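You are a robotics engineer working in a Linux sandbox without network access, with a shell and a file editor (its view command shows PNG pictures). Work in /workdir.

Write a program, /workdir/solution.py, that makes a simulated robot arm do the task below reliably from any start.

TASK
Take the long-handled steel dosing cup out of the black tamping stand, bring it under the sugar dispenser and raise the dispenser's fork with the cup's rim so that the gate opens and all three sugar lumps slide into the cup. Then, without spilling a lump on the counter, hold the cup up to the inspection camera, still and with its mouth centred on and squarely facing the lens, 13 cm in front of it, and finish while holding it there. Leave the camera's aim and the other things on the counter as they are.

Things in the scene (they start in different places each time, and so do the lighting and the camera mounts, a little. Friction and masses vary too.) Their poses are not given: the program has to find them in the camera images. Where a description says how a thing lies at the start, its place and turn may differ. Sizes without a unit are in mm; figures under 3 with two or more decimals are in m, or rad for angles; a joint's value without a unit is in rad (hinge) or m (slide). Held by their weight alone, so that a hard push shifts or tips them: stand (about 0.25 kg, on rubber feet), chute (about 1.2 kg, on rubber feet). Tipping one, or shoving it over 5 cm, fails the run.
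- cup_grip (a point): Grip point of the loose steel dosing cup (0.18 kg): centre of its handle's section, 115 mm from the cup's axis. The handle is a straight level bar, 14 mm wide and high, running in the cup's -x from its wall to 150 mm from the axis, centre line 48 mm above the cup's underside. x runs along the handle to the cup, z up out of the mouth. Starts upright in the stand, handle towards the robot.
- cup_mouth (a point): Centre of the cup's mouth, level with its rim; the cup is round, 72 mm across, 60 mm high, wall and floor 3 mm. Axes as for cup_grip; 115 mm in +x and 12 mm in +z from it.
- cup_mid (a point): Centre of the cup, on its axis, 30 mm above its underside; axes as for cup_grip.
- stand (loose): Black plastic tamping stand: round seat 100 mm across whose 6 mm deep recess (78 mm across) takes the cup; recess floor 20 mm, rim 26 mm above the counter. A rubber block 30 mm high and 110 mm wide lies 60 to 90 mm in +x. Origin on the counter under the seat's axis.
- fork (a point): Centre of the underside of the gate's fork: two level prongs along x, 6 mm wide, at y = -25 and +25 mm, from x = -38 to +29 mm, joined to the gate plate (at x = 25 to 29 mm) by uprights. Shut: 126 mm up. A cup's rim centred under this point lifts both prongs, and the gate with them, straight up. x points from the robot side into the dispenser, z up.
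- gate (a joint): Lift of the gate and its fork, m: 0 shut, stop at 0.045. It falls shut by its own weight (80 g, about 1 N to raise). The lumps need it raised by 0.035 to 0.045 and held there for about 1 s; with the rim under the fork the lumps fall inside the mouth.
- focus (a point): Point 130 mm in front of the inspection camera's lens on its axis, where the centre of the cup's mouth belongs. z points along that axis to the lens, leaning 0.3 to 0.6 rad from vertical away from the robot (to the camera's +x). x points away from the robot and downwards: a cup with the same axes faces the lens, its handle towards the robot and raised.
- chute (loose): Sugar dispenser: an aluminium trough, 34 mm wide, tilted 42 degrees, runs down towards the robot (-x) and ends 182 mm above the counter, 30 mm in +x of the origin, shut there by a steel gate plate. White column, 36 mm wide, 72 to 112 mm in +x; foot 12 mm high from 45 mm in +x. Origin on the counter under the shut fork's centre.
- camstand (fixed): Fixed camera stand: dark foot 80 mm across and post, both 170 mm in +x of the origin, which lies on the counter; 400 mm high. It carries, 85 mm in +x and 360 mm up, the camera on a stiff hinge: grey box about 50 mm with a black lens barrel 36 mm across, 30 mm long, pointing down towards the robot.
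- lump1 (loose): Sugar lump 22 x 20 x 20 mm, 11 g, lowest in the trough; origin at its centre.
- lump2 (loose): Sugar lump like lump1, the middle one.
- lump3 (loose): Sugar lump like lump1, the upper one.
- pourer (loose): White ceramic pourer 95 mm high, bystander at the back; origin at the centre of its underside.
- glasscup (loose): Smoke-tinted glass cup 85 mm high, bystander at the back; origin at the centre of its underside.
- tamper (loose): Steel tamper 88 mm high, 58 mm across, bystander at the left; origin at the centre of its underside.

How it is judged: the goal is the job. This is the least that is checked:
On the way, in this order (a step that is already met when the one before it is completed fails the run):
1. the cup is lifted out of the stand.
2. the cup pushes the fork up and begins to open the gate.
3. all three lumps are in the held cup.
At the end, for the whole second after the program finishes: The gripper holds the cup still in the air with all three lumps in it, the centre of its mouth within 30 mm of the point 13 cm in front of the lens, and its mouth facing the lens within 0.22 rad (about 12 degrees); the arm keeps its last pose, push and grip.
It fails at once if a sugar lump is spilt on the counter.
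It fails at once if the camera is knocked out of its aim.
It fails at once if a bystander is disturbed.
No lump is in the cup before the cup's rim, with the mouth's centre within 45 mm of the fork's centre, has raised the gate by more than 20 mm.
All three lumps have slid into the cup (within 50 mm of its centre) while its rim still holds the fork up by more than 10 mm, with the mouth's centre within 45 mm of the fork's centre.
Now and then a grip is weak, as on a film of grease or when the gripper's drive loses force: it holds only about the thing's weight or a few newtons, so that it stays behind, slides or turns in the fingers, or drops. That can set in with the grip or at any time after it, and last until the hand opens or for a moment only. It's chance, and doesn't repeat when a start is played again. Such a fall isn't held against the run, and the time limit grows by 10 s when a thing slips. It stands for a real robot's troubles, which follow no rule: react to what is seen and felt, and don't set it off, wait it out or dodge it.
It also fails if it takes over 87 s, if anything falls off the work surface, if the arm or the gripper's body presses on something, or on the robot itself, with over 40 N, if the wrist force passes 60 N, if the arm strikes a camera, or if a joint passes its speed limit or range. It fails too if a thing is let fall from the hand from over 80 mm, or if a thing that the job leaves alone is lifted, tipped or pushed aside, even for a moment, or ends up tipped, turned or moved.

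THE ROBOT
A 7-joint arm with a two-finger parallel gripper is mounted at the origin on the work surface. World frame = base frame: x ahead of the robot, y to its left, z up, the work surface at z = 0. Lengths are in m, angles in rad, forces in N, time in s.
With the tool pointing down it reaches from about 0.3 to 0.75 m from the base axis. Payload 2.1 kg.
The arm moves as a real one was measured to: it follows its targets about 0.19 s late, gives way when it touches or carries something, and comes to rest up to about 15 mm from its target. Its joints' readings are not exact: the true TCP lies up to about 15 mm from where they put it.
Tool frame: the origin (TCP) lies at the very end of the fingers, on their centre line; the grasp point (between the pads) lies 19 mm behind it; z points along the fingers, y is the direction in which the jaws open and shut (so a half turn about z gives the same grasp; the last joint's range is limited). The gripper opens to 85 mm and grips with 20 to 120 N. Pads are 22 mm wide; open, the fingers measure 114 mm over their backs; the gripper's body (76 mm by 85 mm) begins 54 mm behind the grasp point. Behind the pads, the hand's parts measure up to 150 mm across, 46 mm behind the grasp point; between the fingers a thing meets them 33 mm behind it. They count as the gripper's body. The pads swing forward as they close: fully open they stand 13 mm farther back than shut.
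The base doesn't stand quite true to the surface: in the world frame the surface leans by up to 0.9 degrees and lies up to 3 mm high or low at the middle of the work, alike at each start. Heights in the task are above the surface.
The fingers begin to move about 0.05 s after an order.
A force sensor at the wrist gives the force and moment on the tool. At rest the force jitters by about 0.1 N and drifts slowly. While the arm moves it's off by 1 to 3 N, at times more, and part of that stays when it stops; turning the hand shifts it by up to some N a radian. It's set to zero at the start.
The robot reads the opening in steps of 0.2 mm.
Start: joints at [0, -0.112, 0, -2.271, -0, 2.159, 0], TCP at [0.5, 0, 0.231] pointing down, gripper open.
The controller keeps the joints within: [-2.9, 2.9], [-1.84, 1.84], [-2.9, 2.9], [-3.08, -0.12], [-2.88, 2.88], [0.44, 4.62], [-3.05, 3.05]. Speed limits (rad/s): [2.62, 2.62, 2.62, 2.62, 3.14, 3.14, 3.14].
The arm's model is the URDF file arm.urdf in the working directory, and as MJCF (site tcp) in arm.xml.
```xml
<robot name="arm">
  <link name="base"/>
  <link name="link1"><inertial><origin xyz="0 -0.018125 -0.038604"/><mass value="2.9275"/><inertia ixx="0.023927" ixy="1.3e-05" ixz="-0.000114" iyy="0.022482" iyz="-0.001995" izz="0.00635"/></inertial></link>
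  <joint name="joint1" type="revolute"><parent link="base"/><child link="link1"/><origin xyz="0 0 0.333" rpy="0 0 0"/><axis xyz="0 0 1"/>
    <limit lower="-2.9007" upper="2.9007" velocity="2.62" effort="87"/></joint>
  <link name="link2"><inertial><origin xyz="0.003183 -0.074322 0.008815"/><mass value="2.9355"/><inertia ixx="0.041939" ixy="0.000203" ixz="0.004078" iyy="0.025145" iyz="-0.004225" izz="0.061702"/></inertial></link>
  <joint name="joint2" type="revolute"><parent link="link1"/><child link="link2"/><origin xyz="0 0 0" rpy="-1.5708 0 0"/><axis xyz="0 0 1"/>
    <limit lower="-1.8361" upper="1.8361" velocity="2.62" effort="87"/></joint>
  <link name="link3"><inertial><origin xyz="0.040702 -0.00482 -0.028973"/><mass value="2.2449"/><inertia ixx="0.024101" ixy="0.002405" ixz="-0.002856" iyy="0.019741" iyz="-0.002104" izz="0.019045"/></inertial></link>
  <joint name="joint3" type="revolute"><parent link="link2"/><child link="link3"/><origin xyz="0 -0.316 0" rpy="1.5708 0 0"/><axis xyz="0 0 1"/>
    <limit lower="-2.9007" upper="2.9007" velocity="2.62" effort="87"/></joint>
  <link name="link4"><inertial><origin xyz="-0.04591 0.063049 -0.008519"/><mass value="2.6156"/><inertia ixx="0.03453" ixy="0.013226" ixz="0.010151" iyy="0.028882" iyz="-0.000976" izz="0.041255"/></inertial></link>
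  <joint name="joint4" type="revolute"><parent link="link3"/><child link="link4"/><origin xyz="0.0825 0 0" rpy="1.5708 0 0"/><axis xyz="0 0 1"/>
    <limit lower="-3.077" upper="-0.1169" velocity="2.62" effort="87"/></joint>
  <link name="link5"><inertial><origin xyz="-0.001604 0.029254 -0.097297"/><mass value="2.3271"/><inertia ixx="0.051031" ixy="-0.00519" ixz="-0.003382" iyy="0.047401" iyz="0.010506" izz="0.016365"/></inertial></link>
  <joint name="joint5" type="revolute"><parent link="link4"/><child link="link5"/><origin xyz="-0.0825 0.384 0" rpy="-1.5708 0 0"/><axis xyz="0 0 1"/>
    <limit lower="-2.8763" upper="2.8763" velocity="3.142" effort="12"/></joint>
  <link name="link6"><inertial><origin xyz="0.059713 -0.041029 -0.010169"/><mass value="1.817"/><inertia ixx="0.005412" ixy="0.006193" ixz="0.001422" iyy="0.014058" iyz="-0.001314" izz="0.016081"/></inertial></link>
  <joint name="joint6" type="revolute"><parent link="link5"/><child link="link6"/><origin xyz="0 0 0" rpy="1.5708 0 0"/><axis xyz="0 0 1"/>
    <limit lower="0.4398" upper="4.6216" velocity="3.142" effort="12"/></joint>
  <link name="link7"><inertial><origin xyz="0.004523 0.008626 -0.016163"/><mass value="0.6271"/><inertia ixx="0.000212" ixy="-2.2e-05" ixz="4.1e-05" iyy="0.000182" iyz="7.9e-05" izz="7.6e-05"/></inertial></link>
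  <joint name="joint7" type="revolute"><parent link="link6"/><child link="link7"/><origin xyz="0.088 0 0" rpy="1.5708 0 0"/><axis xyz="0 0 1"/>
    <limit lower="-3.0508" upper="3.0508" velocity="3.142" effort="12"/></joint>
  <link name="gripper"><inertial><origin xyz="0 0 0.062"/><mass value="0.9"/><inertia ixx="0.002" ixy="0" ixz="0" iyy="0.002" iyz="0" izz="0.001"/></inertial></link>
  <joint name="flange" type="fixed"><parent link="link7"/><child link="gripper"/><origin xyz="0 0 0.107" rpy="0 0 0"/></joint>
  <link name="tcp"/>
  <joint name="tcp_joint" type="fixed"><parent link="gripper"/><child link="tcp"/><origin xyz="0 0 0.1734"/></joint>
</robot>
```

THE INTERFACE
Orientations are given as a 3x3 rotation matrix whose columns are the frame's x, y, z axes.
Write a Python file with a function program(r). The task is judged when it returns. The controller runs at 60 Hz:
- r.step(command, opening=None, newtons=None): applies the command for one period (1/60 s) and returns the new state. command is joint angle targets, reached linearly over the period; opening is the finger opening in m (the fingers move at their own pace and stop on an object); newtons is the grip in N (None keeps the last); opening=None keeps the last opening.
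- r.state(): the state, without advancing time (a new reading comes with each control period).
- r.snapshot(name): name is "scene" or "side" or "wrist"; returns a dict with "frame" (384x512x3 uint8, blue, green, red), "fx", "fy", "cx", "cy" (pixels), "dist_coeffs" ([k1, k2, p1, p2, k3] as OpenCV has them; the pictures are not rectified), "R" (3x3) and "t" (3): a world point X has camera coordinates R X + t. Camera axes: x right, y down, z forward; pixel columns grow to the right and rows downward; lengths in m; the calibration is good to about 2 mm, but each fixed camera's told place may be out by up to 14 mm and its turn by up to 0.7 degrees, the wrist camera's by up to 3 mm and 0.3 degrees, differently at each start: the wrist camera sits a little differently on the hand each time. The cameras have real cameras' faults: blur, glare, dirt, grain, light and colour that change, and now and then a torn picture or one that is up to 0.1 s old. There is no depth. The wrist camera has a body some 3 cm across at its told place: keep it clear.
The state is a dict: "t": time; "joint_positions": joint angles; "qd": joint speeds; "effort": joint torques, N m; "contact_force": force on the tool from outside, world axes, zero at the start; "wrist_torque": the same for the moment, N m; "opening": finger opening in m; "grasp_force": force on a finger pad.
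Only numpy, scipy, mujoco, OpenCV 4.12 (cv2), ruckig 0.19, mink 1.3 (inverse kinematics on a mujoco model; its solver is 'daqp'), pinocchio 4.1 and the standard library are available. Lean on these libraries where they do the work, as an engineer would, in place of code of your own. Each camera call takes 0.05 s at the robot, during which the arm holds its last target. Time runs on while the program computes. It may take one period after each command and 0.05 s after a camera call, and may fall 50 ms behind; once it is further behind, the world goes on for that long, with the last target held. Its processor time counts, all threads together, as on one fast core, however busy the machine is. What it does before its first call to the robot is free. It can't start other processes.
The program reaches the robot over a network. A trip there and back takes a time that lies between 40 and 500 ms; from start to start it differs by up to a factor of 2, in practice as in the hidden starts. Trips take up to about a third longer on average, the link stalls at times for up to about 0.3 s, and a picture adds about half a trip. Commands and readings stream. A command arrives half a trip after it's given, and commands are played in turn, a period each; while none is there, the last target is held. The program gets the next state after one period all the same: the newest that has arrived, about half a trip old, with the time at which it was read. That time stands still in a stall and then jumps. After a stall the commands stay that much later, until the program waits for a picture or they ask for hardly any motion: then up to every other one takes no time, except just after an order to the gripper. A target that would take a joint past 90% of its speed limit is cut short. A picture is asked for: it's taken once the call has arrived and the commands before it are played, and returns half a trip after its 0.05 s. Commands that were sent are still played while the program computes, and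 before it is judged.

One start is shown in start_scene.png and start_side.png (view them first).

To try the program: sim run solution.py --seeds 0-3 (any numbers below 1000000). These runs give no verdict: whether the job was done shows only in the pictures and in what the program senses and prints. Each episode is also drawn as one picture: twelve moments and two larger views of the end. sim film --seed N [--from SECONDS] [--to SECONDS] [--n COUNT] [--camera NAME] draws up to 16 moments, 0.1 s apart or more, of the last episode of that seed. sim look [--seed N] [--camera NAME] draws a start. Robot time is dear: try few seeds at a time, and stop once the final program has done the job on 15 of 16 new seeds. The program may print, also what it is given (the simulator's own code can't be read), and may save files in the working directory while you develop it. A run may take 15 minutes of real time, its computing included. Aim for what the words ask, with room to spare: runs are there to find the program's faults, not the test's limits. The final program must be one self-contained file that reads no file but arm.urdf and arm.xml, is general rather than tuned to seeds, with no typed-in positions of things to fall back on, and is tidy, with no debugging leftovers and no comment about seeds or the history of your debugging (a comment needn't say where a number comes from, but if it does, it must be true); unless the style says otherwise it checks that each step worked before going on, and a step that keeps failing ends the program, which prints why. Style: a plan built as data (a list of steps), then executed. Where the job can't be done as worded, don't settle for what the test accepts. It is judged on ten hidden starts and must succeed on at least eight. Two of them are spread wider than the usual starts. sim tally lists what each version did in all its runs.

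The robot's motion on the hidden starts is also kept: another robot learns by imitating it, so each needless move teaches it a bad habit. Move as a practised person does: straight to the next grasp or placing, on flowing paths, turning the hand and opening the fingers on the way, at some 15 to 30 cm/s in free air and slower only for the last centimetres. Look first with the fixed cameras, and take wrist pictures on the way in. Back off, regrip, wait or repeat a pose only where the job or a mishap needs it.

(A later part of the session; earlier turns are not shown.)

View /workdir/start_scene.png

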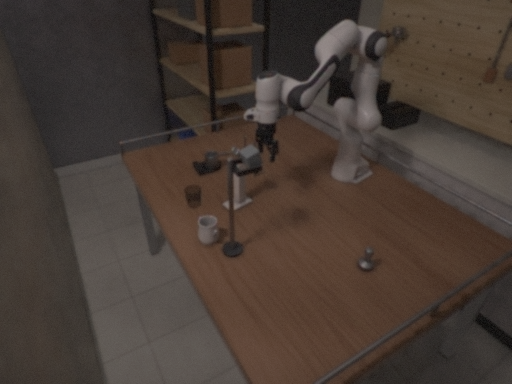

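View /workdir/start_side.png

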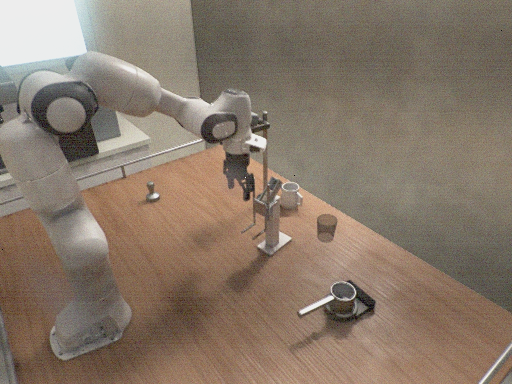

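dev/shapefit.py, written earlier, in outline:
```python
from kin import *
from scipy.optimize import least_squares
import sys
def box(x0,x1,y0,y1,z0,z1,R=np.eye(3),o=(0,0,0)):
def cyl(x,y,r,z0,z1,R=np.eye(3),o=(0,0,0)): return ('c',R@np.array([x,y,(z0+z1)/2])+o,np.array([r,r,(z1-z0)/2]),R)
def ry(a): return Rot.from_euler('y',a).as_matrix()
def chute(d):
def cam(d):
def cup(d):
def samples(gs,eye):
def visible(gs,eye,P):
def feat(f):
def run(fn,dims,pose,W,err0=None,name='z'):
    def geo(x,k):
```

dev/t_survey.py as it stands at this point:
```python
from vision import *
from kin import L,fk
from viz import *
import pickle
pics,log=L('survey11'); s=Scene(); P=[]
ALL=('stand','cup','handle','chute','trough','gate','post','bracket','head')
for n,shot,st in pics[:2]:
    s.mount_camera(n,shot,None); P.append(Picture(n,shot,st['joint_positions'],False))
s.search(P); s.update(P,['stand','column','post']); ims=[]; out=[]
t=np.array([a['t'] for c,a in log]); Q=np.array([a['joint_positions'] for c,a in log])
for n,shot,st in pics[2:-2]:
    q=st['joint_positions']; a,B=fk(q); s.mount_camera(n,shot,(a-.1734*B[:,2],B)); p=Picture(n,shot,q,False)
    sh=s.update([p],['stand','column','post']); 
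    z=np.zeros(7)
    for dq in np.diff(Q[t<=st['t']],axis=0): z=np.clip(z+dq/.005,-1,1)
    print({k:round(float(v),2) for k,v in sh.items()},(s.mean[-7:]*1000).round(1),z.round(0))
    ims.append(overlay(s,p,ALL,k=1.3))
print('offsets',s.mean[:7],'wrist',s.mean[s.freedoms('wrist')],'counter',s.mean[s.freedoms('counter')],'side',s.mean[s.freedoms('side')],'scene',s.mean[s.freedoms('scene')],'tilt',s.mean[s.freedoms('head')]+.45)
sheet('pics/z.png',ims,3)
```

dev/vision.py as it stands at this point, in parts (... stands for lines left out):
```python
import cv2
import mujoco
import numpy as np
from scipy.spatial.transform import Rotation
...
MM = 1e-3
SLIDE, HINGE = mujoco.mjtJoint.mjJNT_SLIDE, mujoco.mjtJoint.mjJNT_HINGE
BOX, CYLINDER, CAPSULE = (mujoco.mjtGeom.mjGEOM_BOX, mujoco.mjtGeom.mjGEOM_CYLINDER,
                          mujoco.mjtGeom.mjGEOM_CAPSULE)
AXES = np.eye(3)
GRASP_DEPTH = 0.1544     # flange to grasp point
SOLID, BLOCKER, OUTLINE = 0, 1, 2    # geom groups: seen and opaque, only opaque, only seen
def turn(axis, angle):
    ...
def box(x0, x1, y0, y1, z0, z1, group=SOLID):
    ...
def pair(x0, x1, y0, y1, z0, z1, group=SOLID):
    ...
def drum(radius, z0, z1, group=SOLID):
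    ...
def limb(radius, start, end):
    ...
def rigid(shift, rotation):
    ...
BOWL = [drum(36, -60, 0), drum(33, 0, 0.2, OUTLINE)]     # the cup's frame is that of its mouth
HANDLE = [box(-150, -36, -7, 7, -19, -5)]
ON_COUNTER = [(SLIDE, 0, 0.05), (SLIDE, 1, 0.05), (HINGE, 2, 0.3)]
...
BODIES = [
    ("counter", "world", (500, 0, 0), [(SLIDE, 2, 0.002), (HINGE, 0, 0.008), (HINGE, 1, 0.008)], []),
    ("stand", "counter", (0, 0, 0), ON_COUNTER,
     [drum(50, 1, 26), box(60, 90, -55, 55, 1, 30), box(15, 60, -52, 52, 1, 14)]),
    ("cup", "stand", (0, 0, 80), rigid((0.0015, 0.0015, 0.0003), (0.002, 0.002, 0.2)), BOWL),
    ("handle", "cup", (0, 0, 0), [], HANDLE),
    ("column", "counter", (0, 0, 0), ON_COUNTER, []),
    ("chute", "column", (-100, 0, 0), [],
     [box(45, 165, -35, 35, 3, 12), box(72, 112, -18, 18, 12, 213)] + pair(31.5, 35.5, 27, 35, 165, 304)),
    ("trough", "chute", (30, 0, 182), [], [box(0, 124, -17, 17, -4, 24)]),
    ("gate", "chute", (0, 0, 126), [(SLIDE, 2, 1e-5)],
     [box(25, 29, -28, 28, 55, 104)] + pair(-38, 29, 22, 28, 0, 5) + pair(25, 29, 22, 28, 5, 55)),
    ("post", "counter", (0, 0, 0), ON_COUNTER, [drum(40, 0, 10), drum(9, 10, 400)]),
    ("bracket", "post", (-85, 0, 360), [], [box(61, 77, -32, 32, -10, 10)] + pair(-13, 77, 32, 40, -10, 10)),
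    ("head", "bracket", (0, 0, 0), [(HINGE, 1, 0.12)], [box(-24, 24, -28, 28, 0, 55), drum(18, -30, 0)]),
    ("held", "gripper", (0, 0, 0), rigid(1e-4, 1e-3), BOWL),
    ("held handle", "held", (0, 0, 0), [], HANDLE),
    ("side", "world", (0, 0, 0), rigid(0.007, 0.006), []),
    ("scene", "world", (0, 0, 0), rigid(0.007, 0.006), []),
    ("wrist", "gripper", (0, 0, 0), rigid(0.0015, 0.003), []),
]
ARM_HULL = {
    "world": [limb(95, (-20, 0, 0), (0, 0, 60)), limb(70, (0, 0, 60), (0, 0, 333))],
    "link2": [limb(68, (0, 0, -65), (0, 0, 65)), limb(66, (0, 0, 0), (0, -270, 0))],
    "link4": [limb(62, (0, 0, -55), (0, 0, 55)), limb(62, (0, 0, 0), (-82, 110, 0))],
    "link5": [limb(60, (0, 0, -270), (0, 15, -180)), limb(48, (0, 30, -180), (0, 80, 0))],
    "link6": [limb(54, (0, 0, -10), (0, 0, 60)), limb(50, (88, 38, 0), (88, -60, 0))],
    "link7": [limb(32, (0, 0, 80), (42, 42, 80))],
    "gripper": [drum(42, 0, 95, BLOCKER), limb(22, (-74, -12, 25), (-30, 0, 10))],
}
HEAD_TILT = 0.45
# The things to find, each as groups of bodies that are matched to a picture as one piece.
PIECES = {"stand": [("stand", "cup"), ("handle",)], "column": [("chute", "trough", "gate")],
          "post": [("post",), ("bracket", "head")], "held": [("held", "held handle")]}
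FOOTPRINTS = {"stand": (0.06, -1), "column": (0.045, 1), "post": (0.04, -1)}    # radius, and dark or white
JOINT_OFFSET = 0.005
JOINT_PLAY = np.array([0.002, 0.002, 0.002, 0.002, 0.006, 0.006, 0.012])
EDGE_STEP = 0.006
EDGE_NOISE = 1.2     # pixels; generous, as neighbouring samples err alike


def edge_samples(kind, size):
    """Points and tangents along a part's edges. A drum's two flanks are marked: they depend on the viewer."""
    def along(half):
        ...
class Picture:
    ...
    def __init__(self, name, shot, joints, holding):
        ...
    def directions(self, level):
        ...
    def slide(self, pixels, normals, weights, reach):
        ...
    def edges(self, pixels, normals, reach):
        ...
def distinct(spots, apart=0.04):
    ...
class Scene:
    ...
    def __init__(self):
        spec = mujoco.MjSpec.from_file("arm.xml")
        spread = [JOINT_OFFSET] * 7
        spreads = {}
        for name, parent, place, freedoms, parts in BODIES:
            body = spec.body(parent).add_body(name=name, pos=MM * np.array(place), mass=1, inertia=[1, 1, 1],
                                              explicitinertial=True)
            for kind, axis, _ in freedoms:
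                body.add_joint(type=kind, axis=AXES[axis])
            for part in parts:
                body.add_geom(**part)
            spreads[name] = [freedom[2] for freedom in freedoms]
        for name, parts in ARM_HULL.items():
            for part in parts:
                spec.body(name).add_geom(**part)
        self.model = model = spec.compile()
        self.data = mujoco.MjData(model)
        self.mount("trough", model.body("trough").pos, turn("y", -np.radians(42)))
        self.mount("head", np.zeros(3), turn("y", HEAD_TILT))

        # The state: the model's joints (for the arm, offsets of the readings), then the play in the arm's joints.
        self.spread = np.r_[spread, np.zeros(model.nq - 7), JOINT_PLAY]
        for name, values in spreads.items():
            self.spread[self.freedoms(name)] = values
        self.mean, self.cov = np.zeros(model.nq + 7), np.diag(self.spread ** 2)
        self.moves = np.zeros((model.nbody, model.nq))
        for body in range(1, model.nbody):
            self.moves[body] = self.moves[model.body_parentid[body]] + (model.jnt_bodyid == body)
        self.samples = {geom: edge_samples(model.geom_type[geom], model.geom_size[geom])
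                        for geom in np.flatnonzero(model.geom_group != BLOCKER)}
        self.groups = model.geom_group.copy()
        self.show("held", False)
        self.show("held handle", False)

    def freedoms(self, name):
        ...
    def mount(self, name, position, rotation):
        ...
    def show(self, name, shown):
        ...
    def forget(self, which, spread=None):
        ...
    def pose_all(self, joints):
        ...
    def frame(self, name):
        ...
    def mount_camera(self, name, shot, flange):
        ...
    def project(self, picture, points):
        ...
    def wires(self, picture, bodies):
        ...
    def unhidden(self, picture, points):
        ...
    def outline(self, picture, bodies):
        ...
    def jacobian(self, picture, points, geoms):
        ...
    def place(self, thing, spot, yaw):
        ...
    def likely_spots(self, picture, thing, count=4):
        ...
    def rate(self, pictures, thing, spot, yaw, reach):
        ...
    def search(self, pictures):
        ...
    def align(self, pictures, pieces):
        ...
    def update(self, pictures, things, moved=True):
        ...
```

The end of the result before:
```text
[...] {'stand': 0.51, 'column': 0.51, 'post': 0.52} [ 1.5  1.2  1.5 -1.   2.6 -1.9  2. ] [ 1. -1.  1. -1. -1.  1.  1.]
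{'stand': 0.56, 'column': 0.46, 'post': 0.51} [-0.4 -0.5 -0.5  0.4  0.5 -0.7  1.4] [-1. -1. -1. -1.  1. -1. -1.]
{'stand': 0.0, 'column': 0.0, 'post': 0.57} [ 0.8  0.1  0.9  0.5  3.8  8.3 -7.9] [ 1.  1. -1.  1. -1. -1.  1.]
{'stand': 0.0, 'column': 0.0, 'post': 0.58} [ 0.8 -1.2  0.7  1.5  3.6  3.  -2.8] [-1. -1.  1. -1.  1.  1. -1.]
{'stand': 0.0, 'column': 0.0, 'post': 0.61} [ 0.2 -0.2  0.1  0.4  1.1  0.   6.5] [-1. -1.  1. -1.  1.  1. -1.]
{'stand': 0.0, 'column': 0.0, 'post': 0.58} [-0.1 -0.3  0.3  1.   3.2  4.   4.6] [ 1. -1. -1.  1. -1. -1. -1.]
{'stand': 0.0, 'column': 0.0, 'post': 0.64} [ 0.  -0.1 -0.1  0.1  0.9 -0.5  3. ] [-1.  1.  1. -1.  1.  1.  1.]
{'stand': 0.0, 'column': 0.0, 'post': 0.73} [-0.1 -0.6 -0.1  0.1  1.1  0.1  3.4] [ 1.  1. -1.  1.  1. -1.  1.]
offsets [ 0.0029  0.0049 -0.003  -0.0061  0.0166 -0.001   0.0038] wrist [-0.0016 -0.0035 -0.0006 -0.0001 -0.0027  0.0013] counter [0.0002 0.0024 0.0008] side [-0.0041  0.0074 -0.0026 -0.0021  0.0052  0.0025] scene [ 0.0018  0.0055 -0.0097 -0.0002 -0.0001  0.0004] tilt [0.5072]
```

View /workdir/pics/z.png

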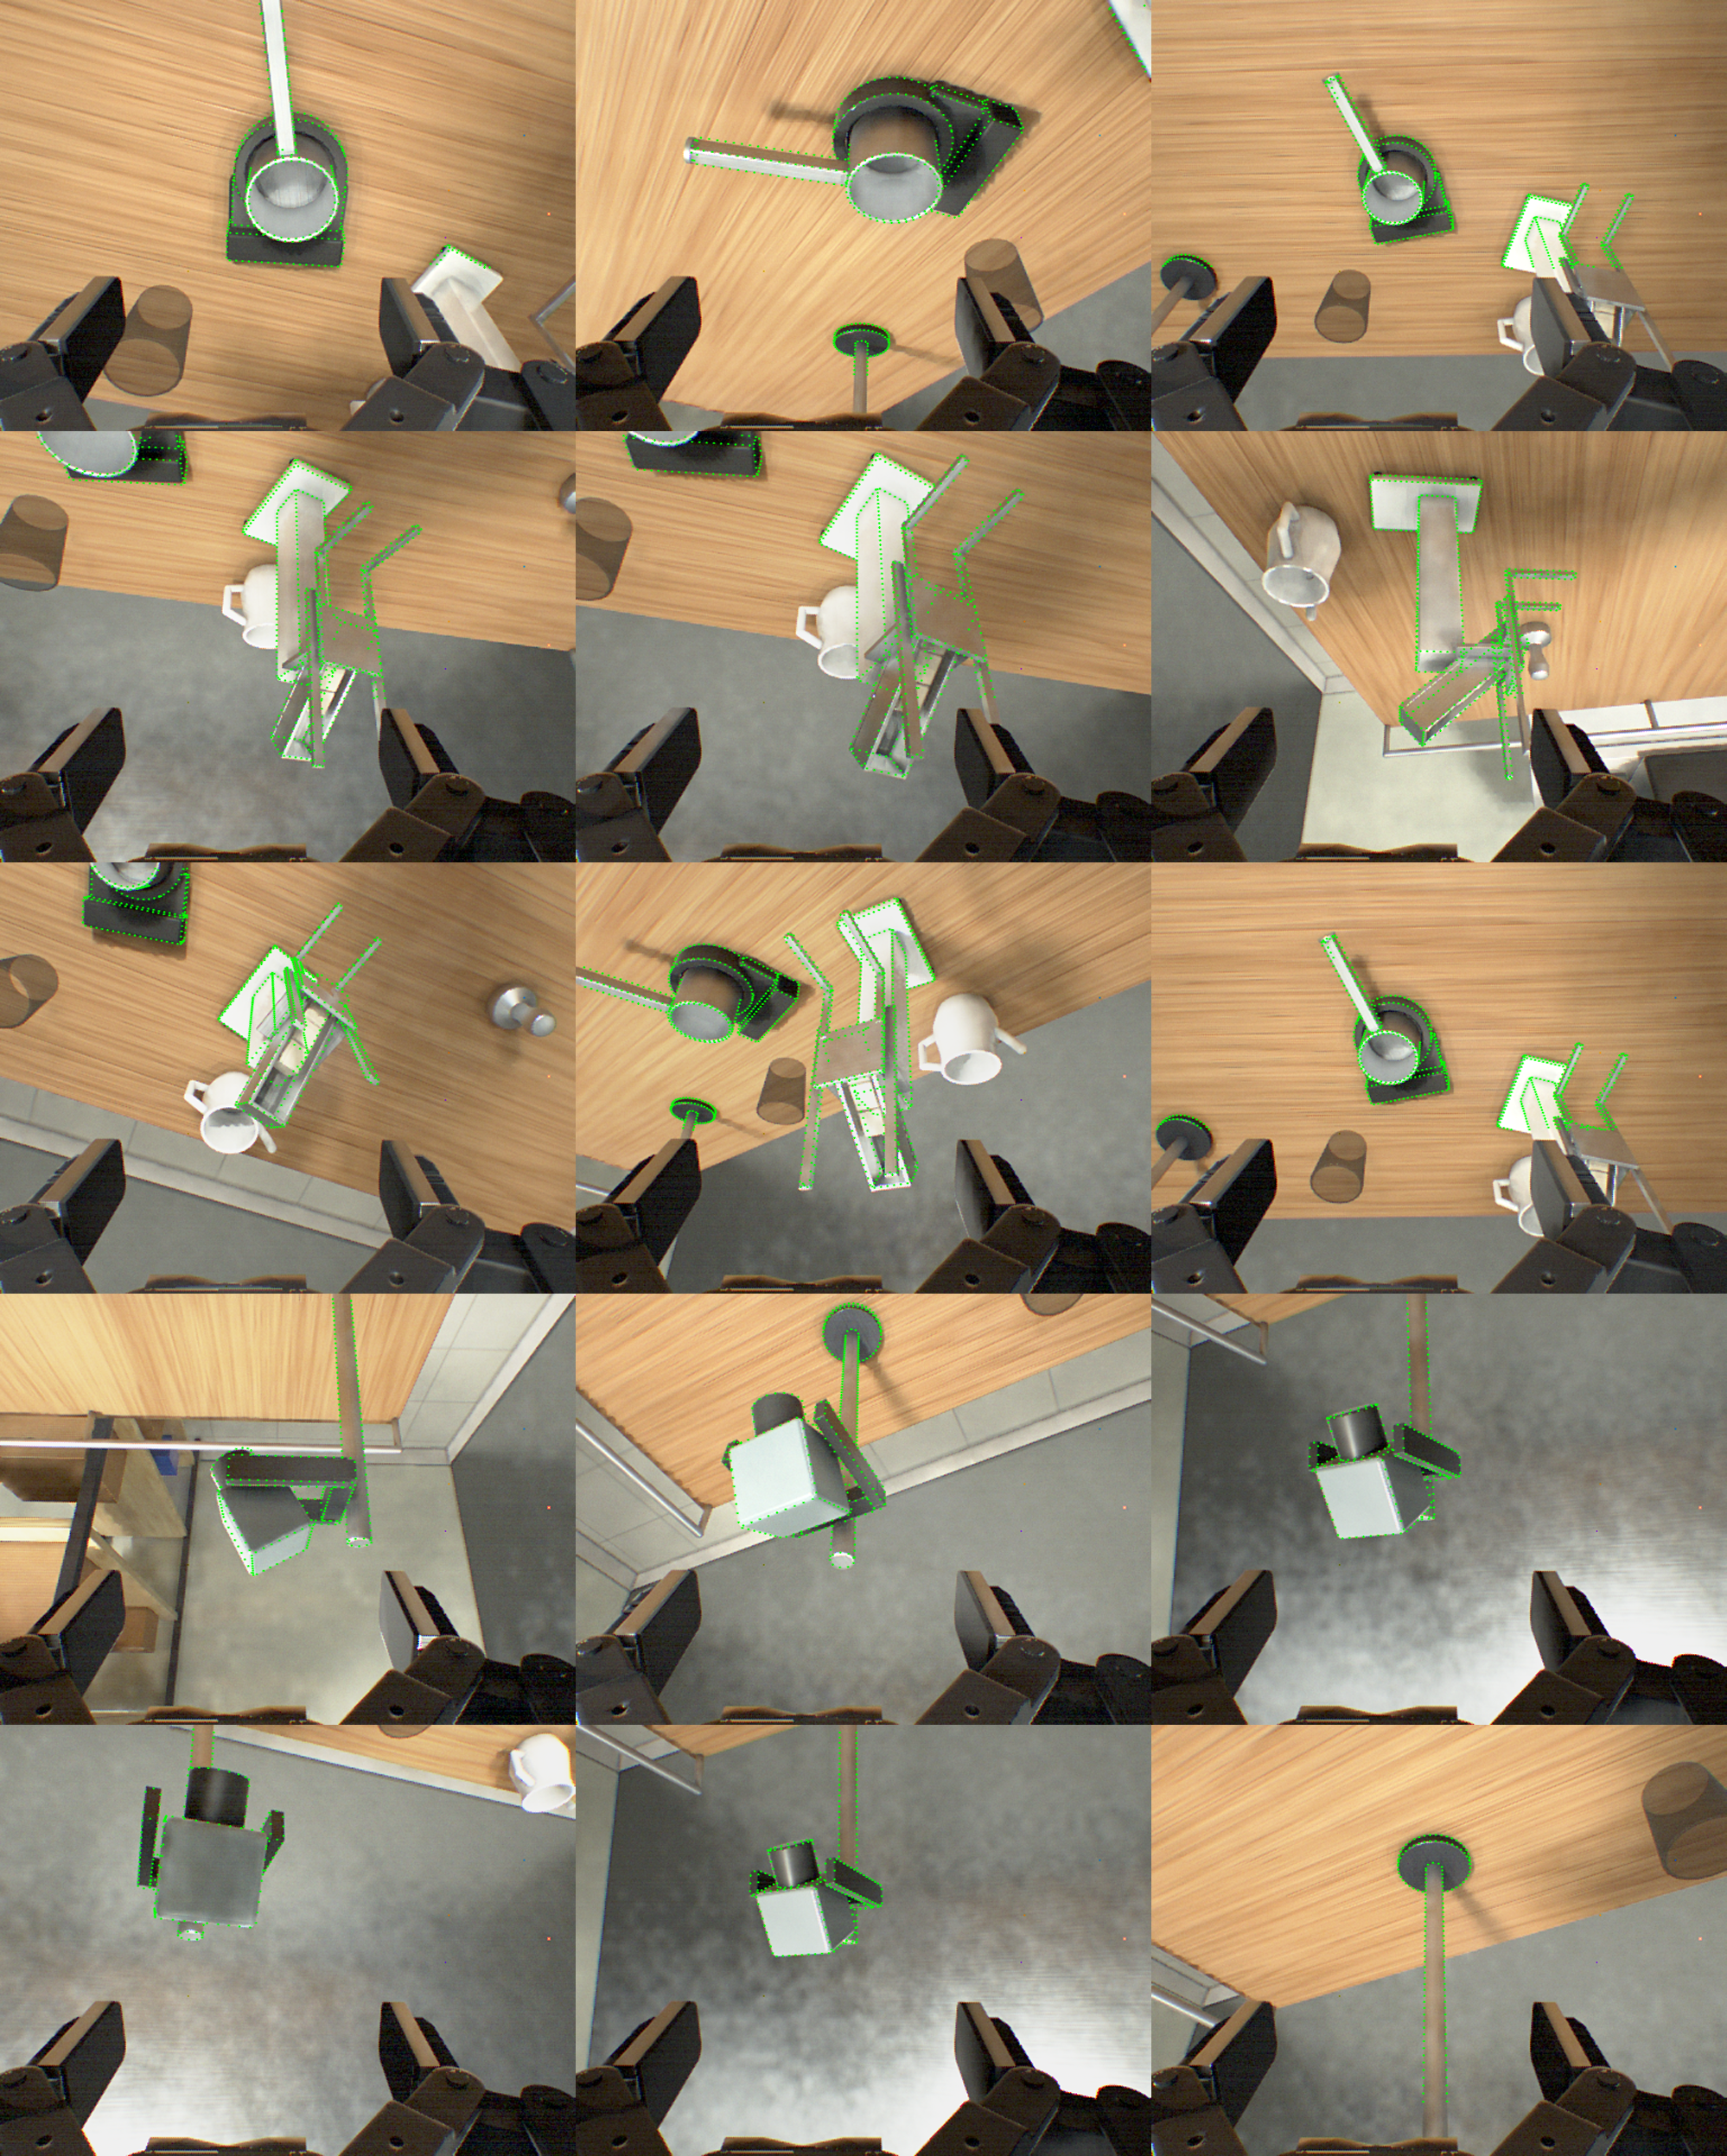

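```bash
cd /workdir; export OMP_NUM_THREADS=1 OPENBLAS_NUM_THREADS=1; python - <<'E'
s=open('dev/vision.py').read()
s=s.replace("JOINT_OFFSET = 0.005","JOINT_OFFSET = [0.007, 0.007, 0.007, 0.008, 0.014, 0.014, 0.014]").replace("spread = [JOINT_OFFSET] * 7","spread = JOINT_OFFSET")
s=s.replace("np.array([0.002, 0.002, 0.002, 0.002, 0.006, 0.006, 0.012])","[0.001, 0.001, 0.001, 0.001, 0.002, 0.002, 0.002]")
open('dev/vision.py','w').write(s)
E
cat >> dev/t_survey.py <<'E'
import shapefit as sf
for th,body,views in (('cup','stand',(0,1,2,7,8)),('chute','chute',(3,4,5,6,7))):
  W=[]
  for i in views:
    n,shot,st=pics[2+i]; p=Picture(n,shot,st['joint_positions'],False); s.update([p],['stand','column','post'])
    o,A=s.frame(body); e,B=s.frame('wrist'); R=B.T@A; W.append(dict(shot,R=R,t=B.T@(o-e)))
  if th=='cup':
    def cup(d):
        R=sf.Rot.from_euler('z',d['yaw']).as_matrix(); o=(d['ox'],d['oy'],0); box,cyl=sf.box,sf.cyl
        return [cyl(0,0,50,d['z0'],26),cyl(0,0,39,26,26.1),box(60,90,-55,55,d['z0'],30),box(d['px'],60,-d['pw'],d['pw'],d['z0'],d['pz']),cyl(0,0,36,20,80,R,o),cyl(0,0,33,80,80.1,R,o),box(d['h1'],-36,-7,7,61,75,R,o),cyl(0,0,d['kr'],d['h0'],d['h1'],R@sf.ry(np.pi/2),np.add(o,(0,0,68)))]
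    sf.run(cup,dict(yaw=s.mean[s.freedoms('cup')][5],ox=0,oy=0,z0=2,px=15,pw=52,pz=14,h0=-153,h1=-149,kr=10),[0,0,0],W,np.zeros((5,6)),name='cup')
  else: sf.run(sf.chute,dict(xf=165,w=35,zf=3,zc=213,wg=28,zg0=181,zg=230,t0=0,tl=124,wt=17,tb=-4,th=24,zp=131,ux=25,xr0=31.5,xr1=35.5,yr0=27,yr1=35,zr0=165,zr1=304),[0,0,0],W,np.zeros((5,6)),name='chute')
E
python dev/t_survey.py
```

View /workdir/pics/cup.png

```text
{'stand': 0.61, 'column': 0.51, 'post': 0.0} [-0.1  0.  -0.1 -0.   0.1 -0.1  0.1] [-1.  1. -1.  1.  1.  1. -1.]
{'stand': 0.56, 'column': 0.42, 'post': 0.63} [ 0.   0.1 -0.  -0.1  0.6 -0.1 -0.1] [ 1. -1.  1. -1. -1.  1.  1.]
{'stand': 0.58, 'column': 0.46, 'post': 0.42} [-0.2  0.3 -0.2 -0.5 -1.1 -1.1 -0.7] [ 1. -1. -1.  1.  1. -1. -1.]
{'stand': 0.46, 'column': 0.5, 'post': 0.0} [-0.2  1.  -0.3 -0.8 -0.3 -0.9 -0.6] [ 1. -1. -1. -1.  1.  1. -1.]
{'stand': 0.41, 'column': 0.46, 'post': 0.0} [ 0.9  1.   0.8 -0.9 -0.  -1.  -0.5] [-1.  1.  1.  1.  1. -1. -1.]
{'stand': 0.0, 'column': 0.58, 'post': 0.0} [ 0.7  1.7  0.4 -1.1  0.5 -0.2  1.1] [-1.  1.  1.  1.  1. -1. -1.]
{'stand': 0.5, 'column': 0.51, 'post': 0.0} [ 0.9  0.3  0.8 -0.3  0.3 -0.3 -0.3] [ 1. -1. -1.  1. -1.  1.  1.]
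{'stand': 0.5, 'column': 0.51, 'post': 0.54} [ 0.7  0.4  0.7 -0.1  0.1  0.4  0.1] [ 1. -1.  1. -1. -1.  1.  1.]
{'stand': 0.56, 'column': 0.45, 'post': 0.5} [-0.5 -0.3 -0.4  0.2 -1.1 -0.1  0.5] [-1. -1. -1. -1.  1. -1. -1.]
{'stand': 0.0, 'column': 0.0, 'post': 0.56} [ 0.9  0.1  0.8  0.5  0.4  3.2 -1. ] [ 1.  1. -1.  1. -1. -1.  1.]
{'stand': 0.0, 'column': 0.0, 'post': 0.59} [ 0.1 -0.9  0.1  0.9  0.3  1.  -0.3] [-1. -1.  1. -1.  1.  1. -1.]
{'stand': 0.0, 'column': 0.0, 'post': 0.61} [ 0.2 -0.2  0.2  0.1  0.5  0.   0.7] [-1. -1.  1. -1.  1.  1. -1.]
{'stand': 0.0, 'column': 0.0, 'post': 0.58} [-0.8 -0.2 -0.4  0.7  0.1  1.   0.9] [ 1. -1. -1.  1. -1. -1. -1.]
{'stand': 0.0, 'column': 0.0, 'post': 0.65} [ 0.  -0.   0.  -0.  -0.1 -0.2 -0.1] [-1.  1.  1. -1.  1.  1.  1.]
{'stand': 0.0, 'column': 0.0, 'post': 0.72} [ 0.  -0.2  0.   0.1  0.6  0.1  0.4] [ 1.  1. -1.  1.  1. -1.  1.]
offsets [ 0.0052  0.0064 -0.0034 -0.0066  0.0201 -0.0009  0.0083] wrist [-0.0015 -0.0042 -0.0009 -0.0006 -0.0038 -0.0002] counter [-0.0008  0.0044  0.0008] side [-0.0052  0.0091 -0.0012 -0.0009  0.0048  0.0037] scene [ 0.0024  0.0055 -0.0099 -0.0013  0.0005 -0.0001] tilt [0.5113]
[ 0.0053  0.0017 -0.0065] {'yaw': 0.17, 'ox': -0.11, 'oy': -0.45, 'z0': 1.46, 'px': 13.5, 'pw': 55.02, 'pz': 15.05, 'h0': -155.16, 'h1': -150.45, 'kr': 9.29}
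[[ -0.4495  -3.4498  -0.8919   3.6376  -2.0735  -5.4359]
 [ -5.4501   0.7702   2.0898   4.6171   1.607   -2.9454]
 [  1.4824  -0.5757   1.4431   6.9516  -7.6595  -3.2463]
 [  5.7085 -12.3285   8.849  -13.6802 -22.465  -15.0509]
 [  1.1768   0.8937   2.1428   9.3589  -7.3044  -1.0514]]
[0.0004 0.0002 0.0007] {'xf': 165.05, 'w': 35.26, 'zf': 3.73, 'zc': 212.79, 'wg': 28.13, 'zg0': 180.17, 'zg': 229.7, 't0': -3.64, 'tl': 124.7, 'wt': 16.88, 'tb': -4.19, 'th': 23.7, 'zp': 130.64, 'ux': 24.87, 'xr0': 31.82, 'xr1': 35.67, 'yr0': 27.01, 'yr1': 35.12, 'zr0': 164.18, 'zr1': 303.64}
[[-0.5915  2.856   0.0799  6.1625  2.0389 -4.439 ]
 [-0.1432  0.8179 -0.4869  1.7175  0.9499 -3.3423]
 [ 0.8055 -0.1765 -0.5012 -0.7392 -0.6988 -0.6475]
 [ 0.1491 -1.0726 -0.1813 -1.5163  0.0041  0.5096]
 [ 0.882   1.1785 -1.3629  2.5349 -4.1651  3.2663]]
```

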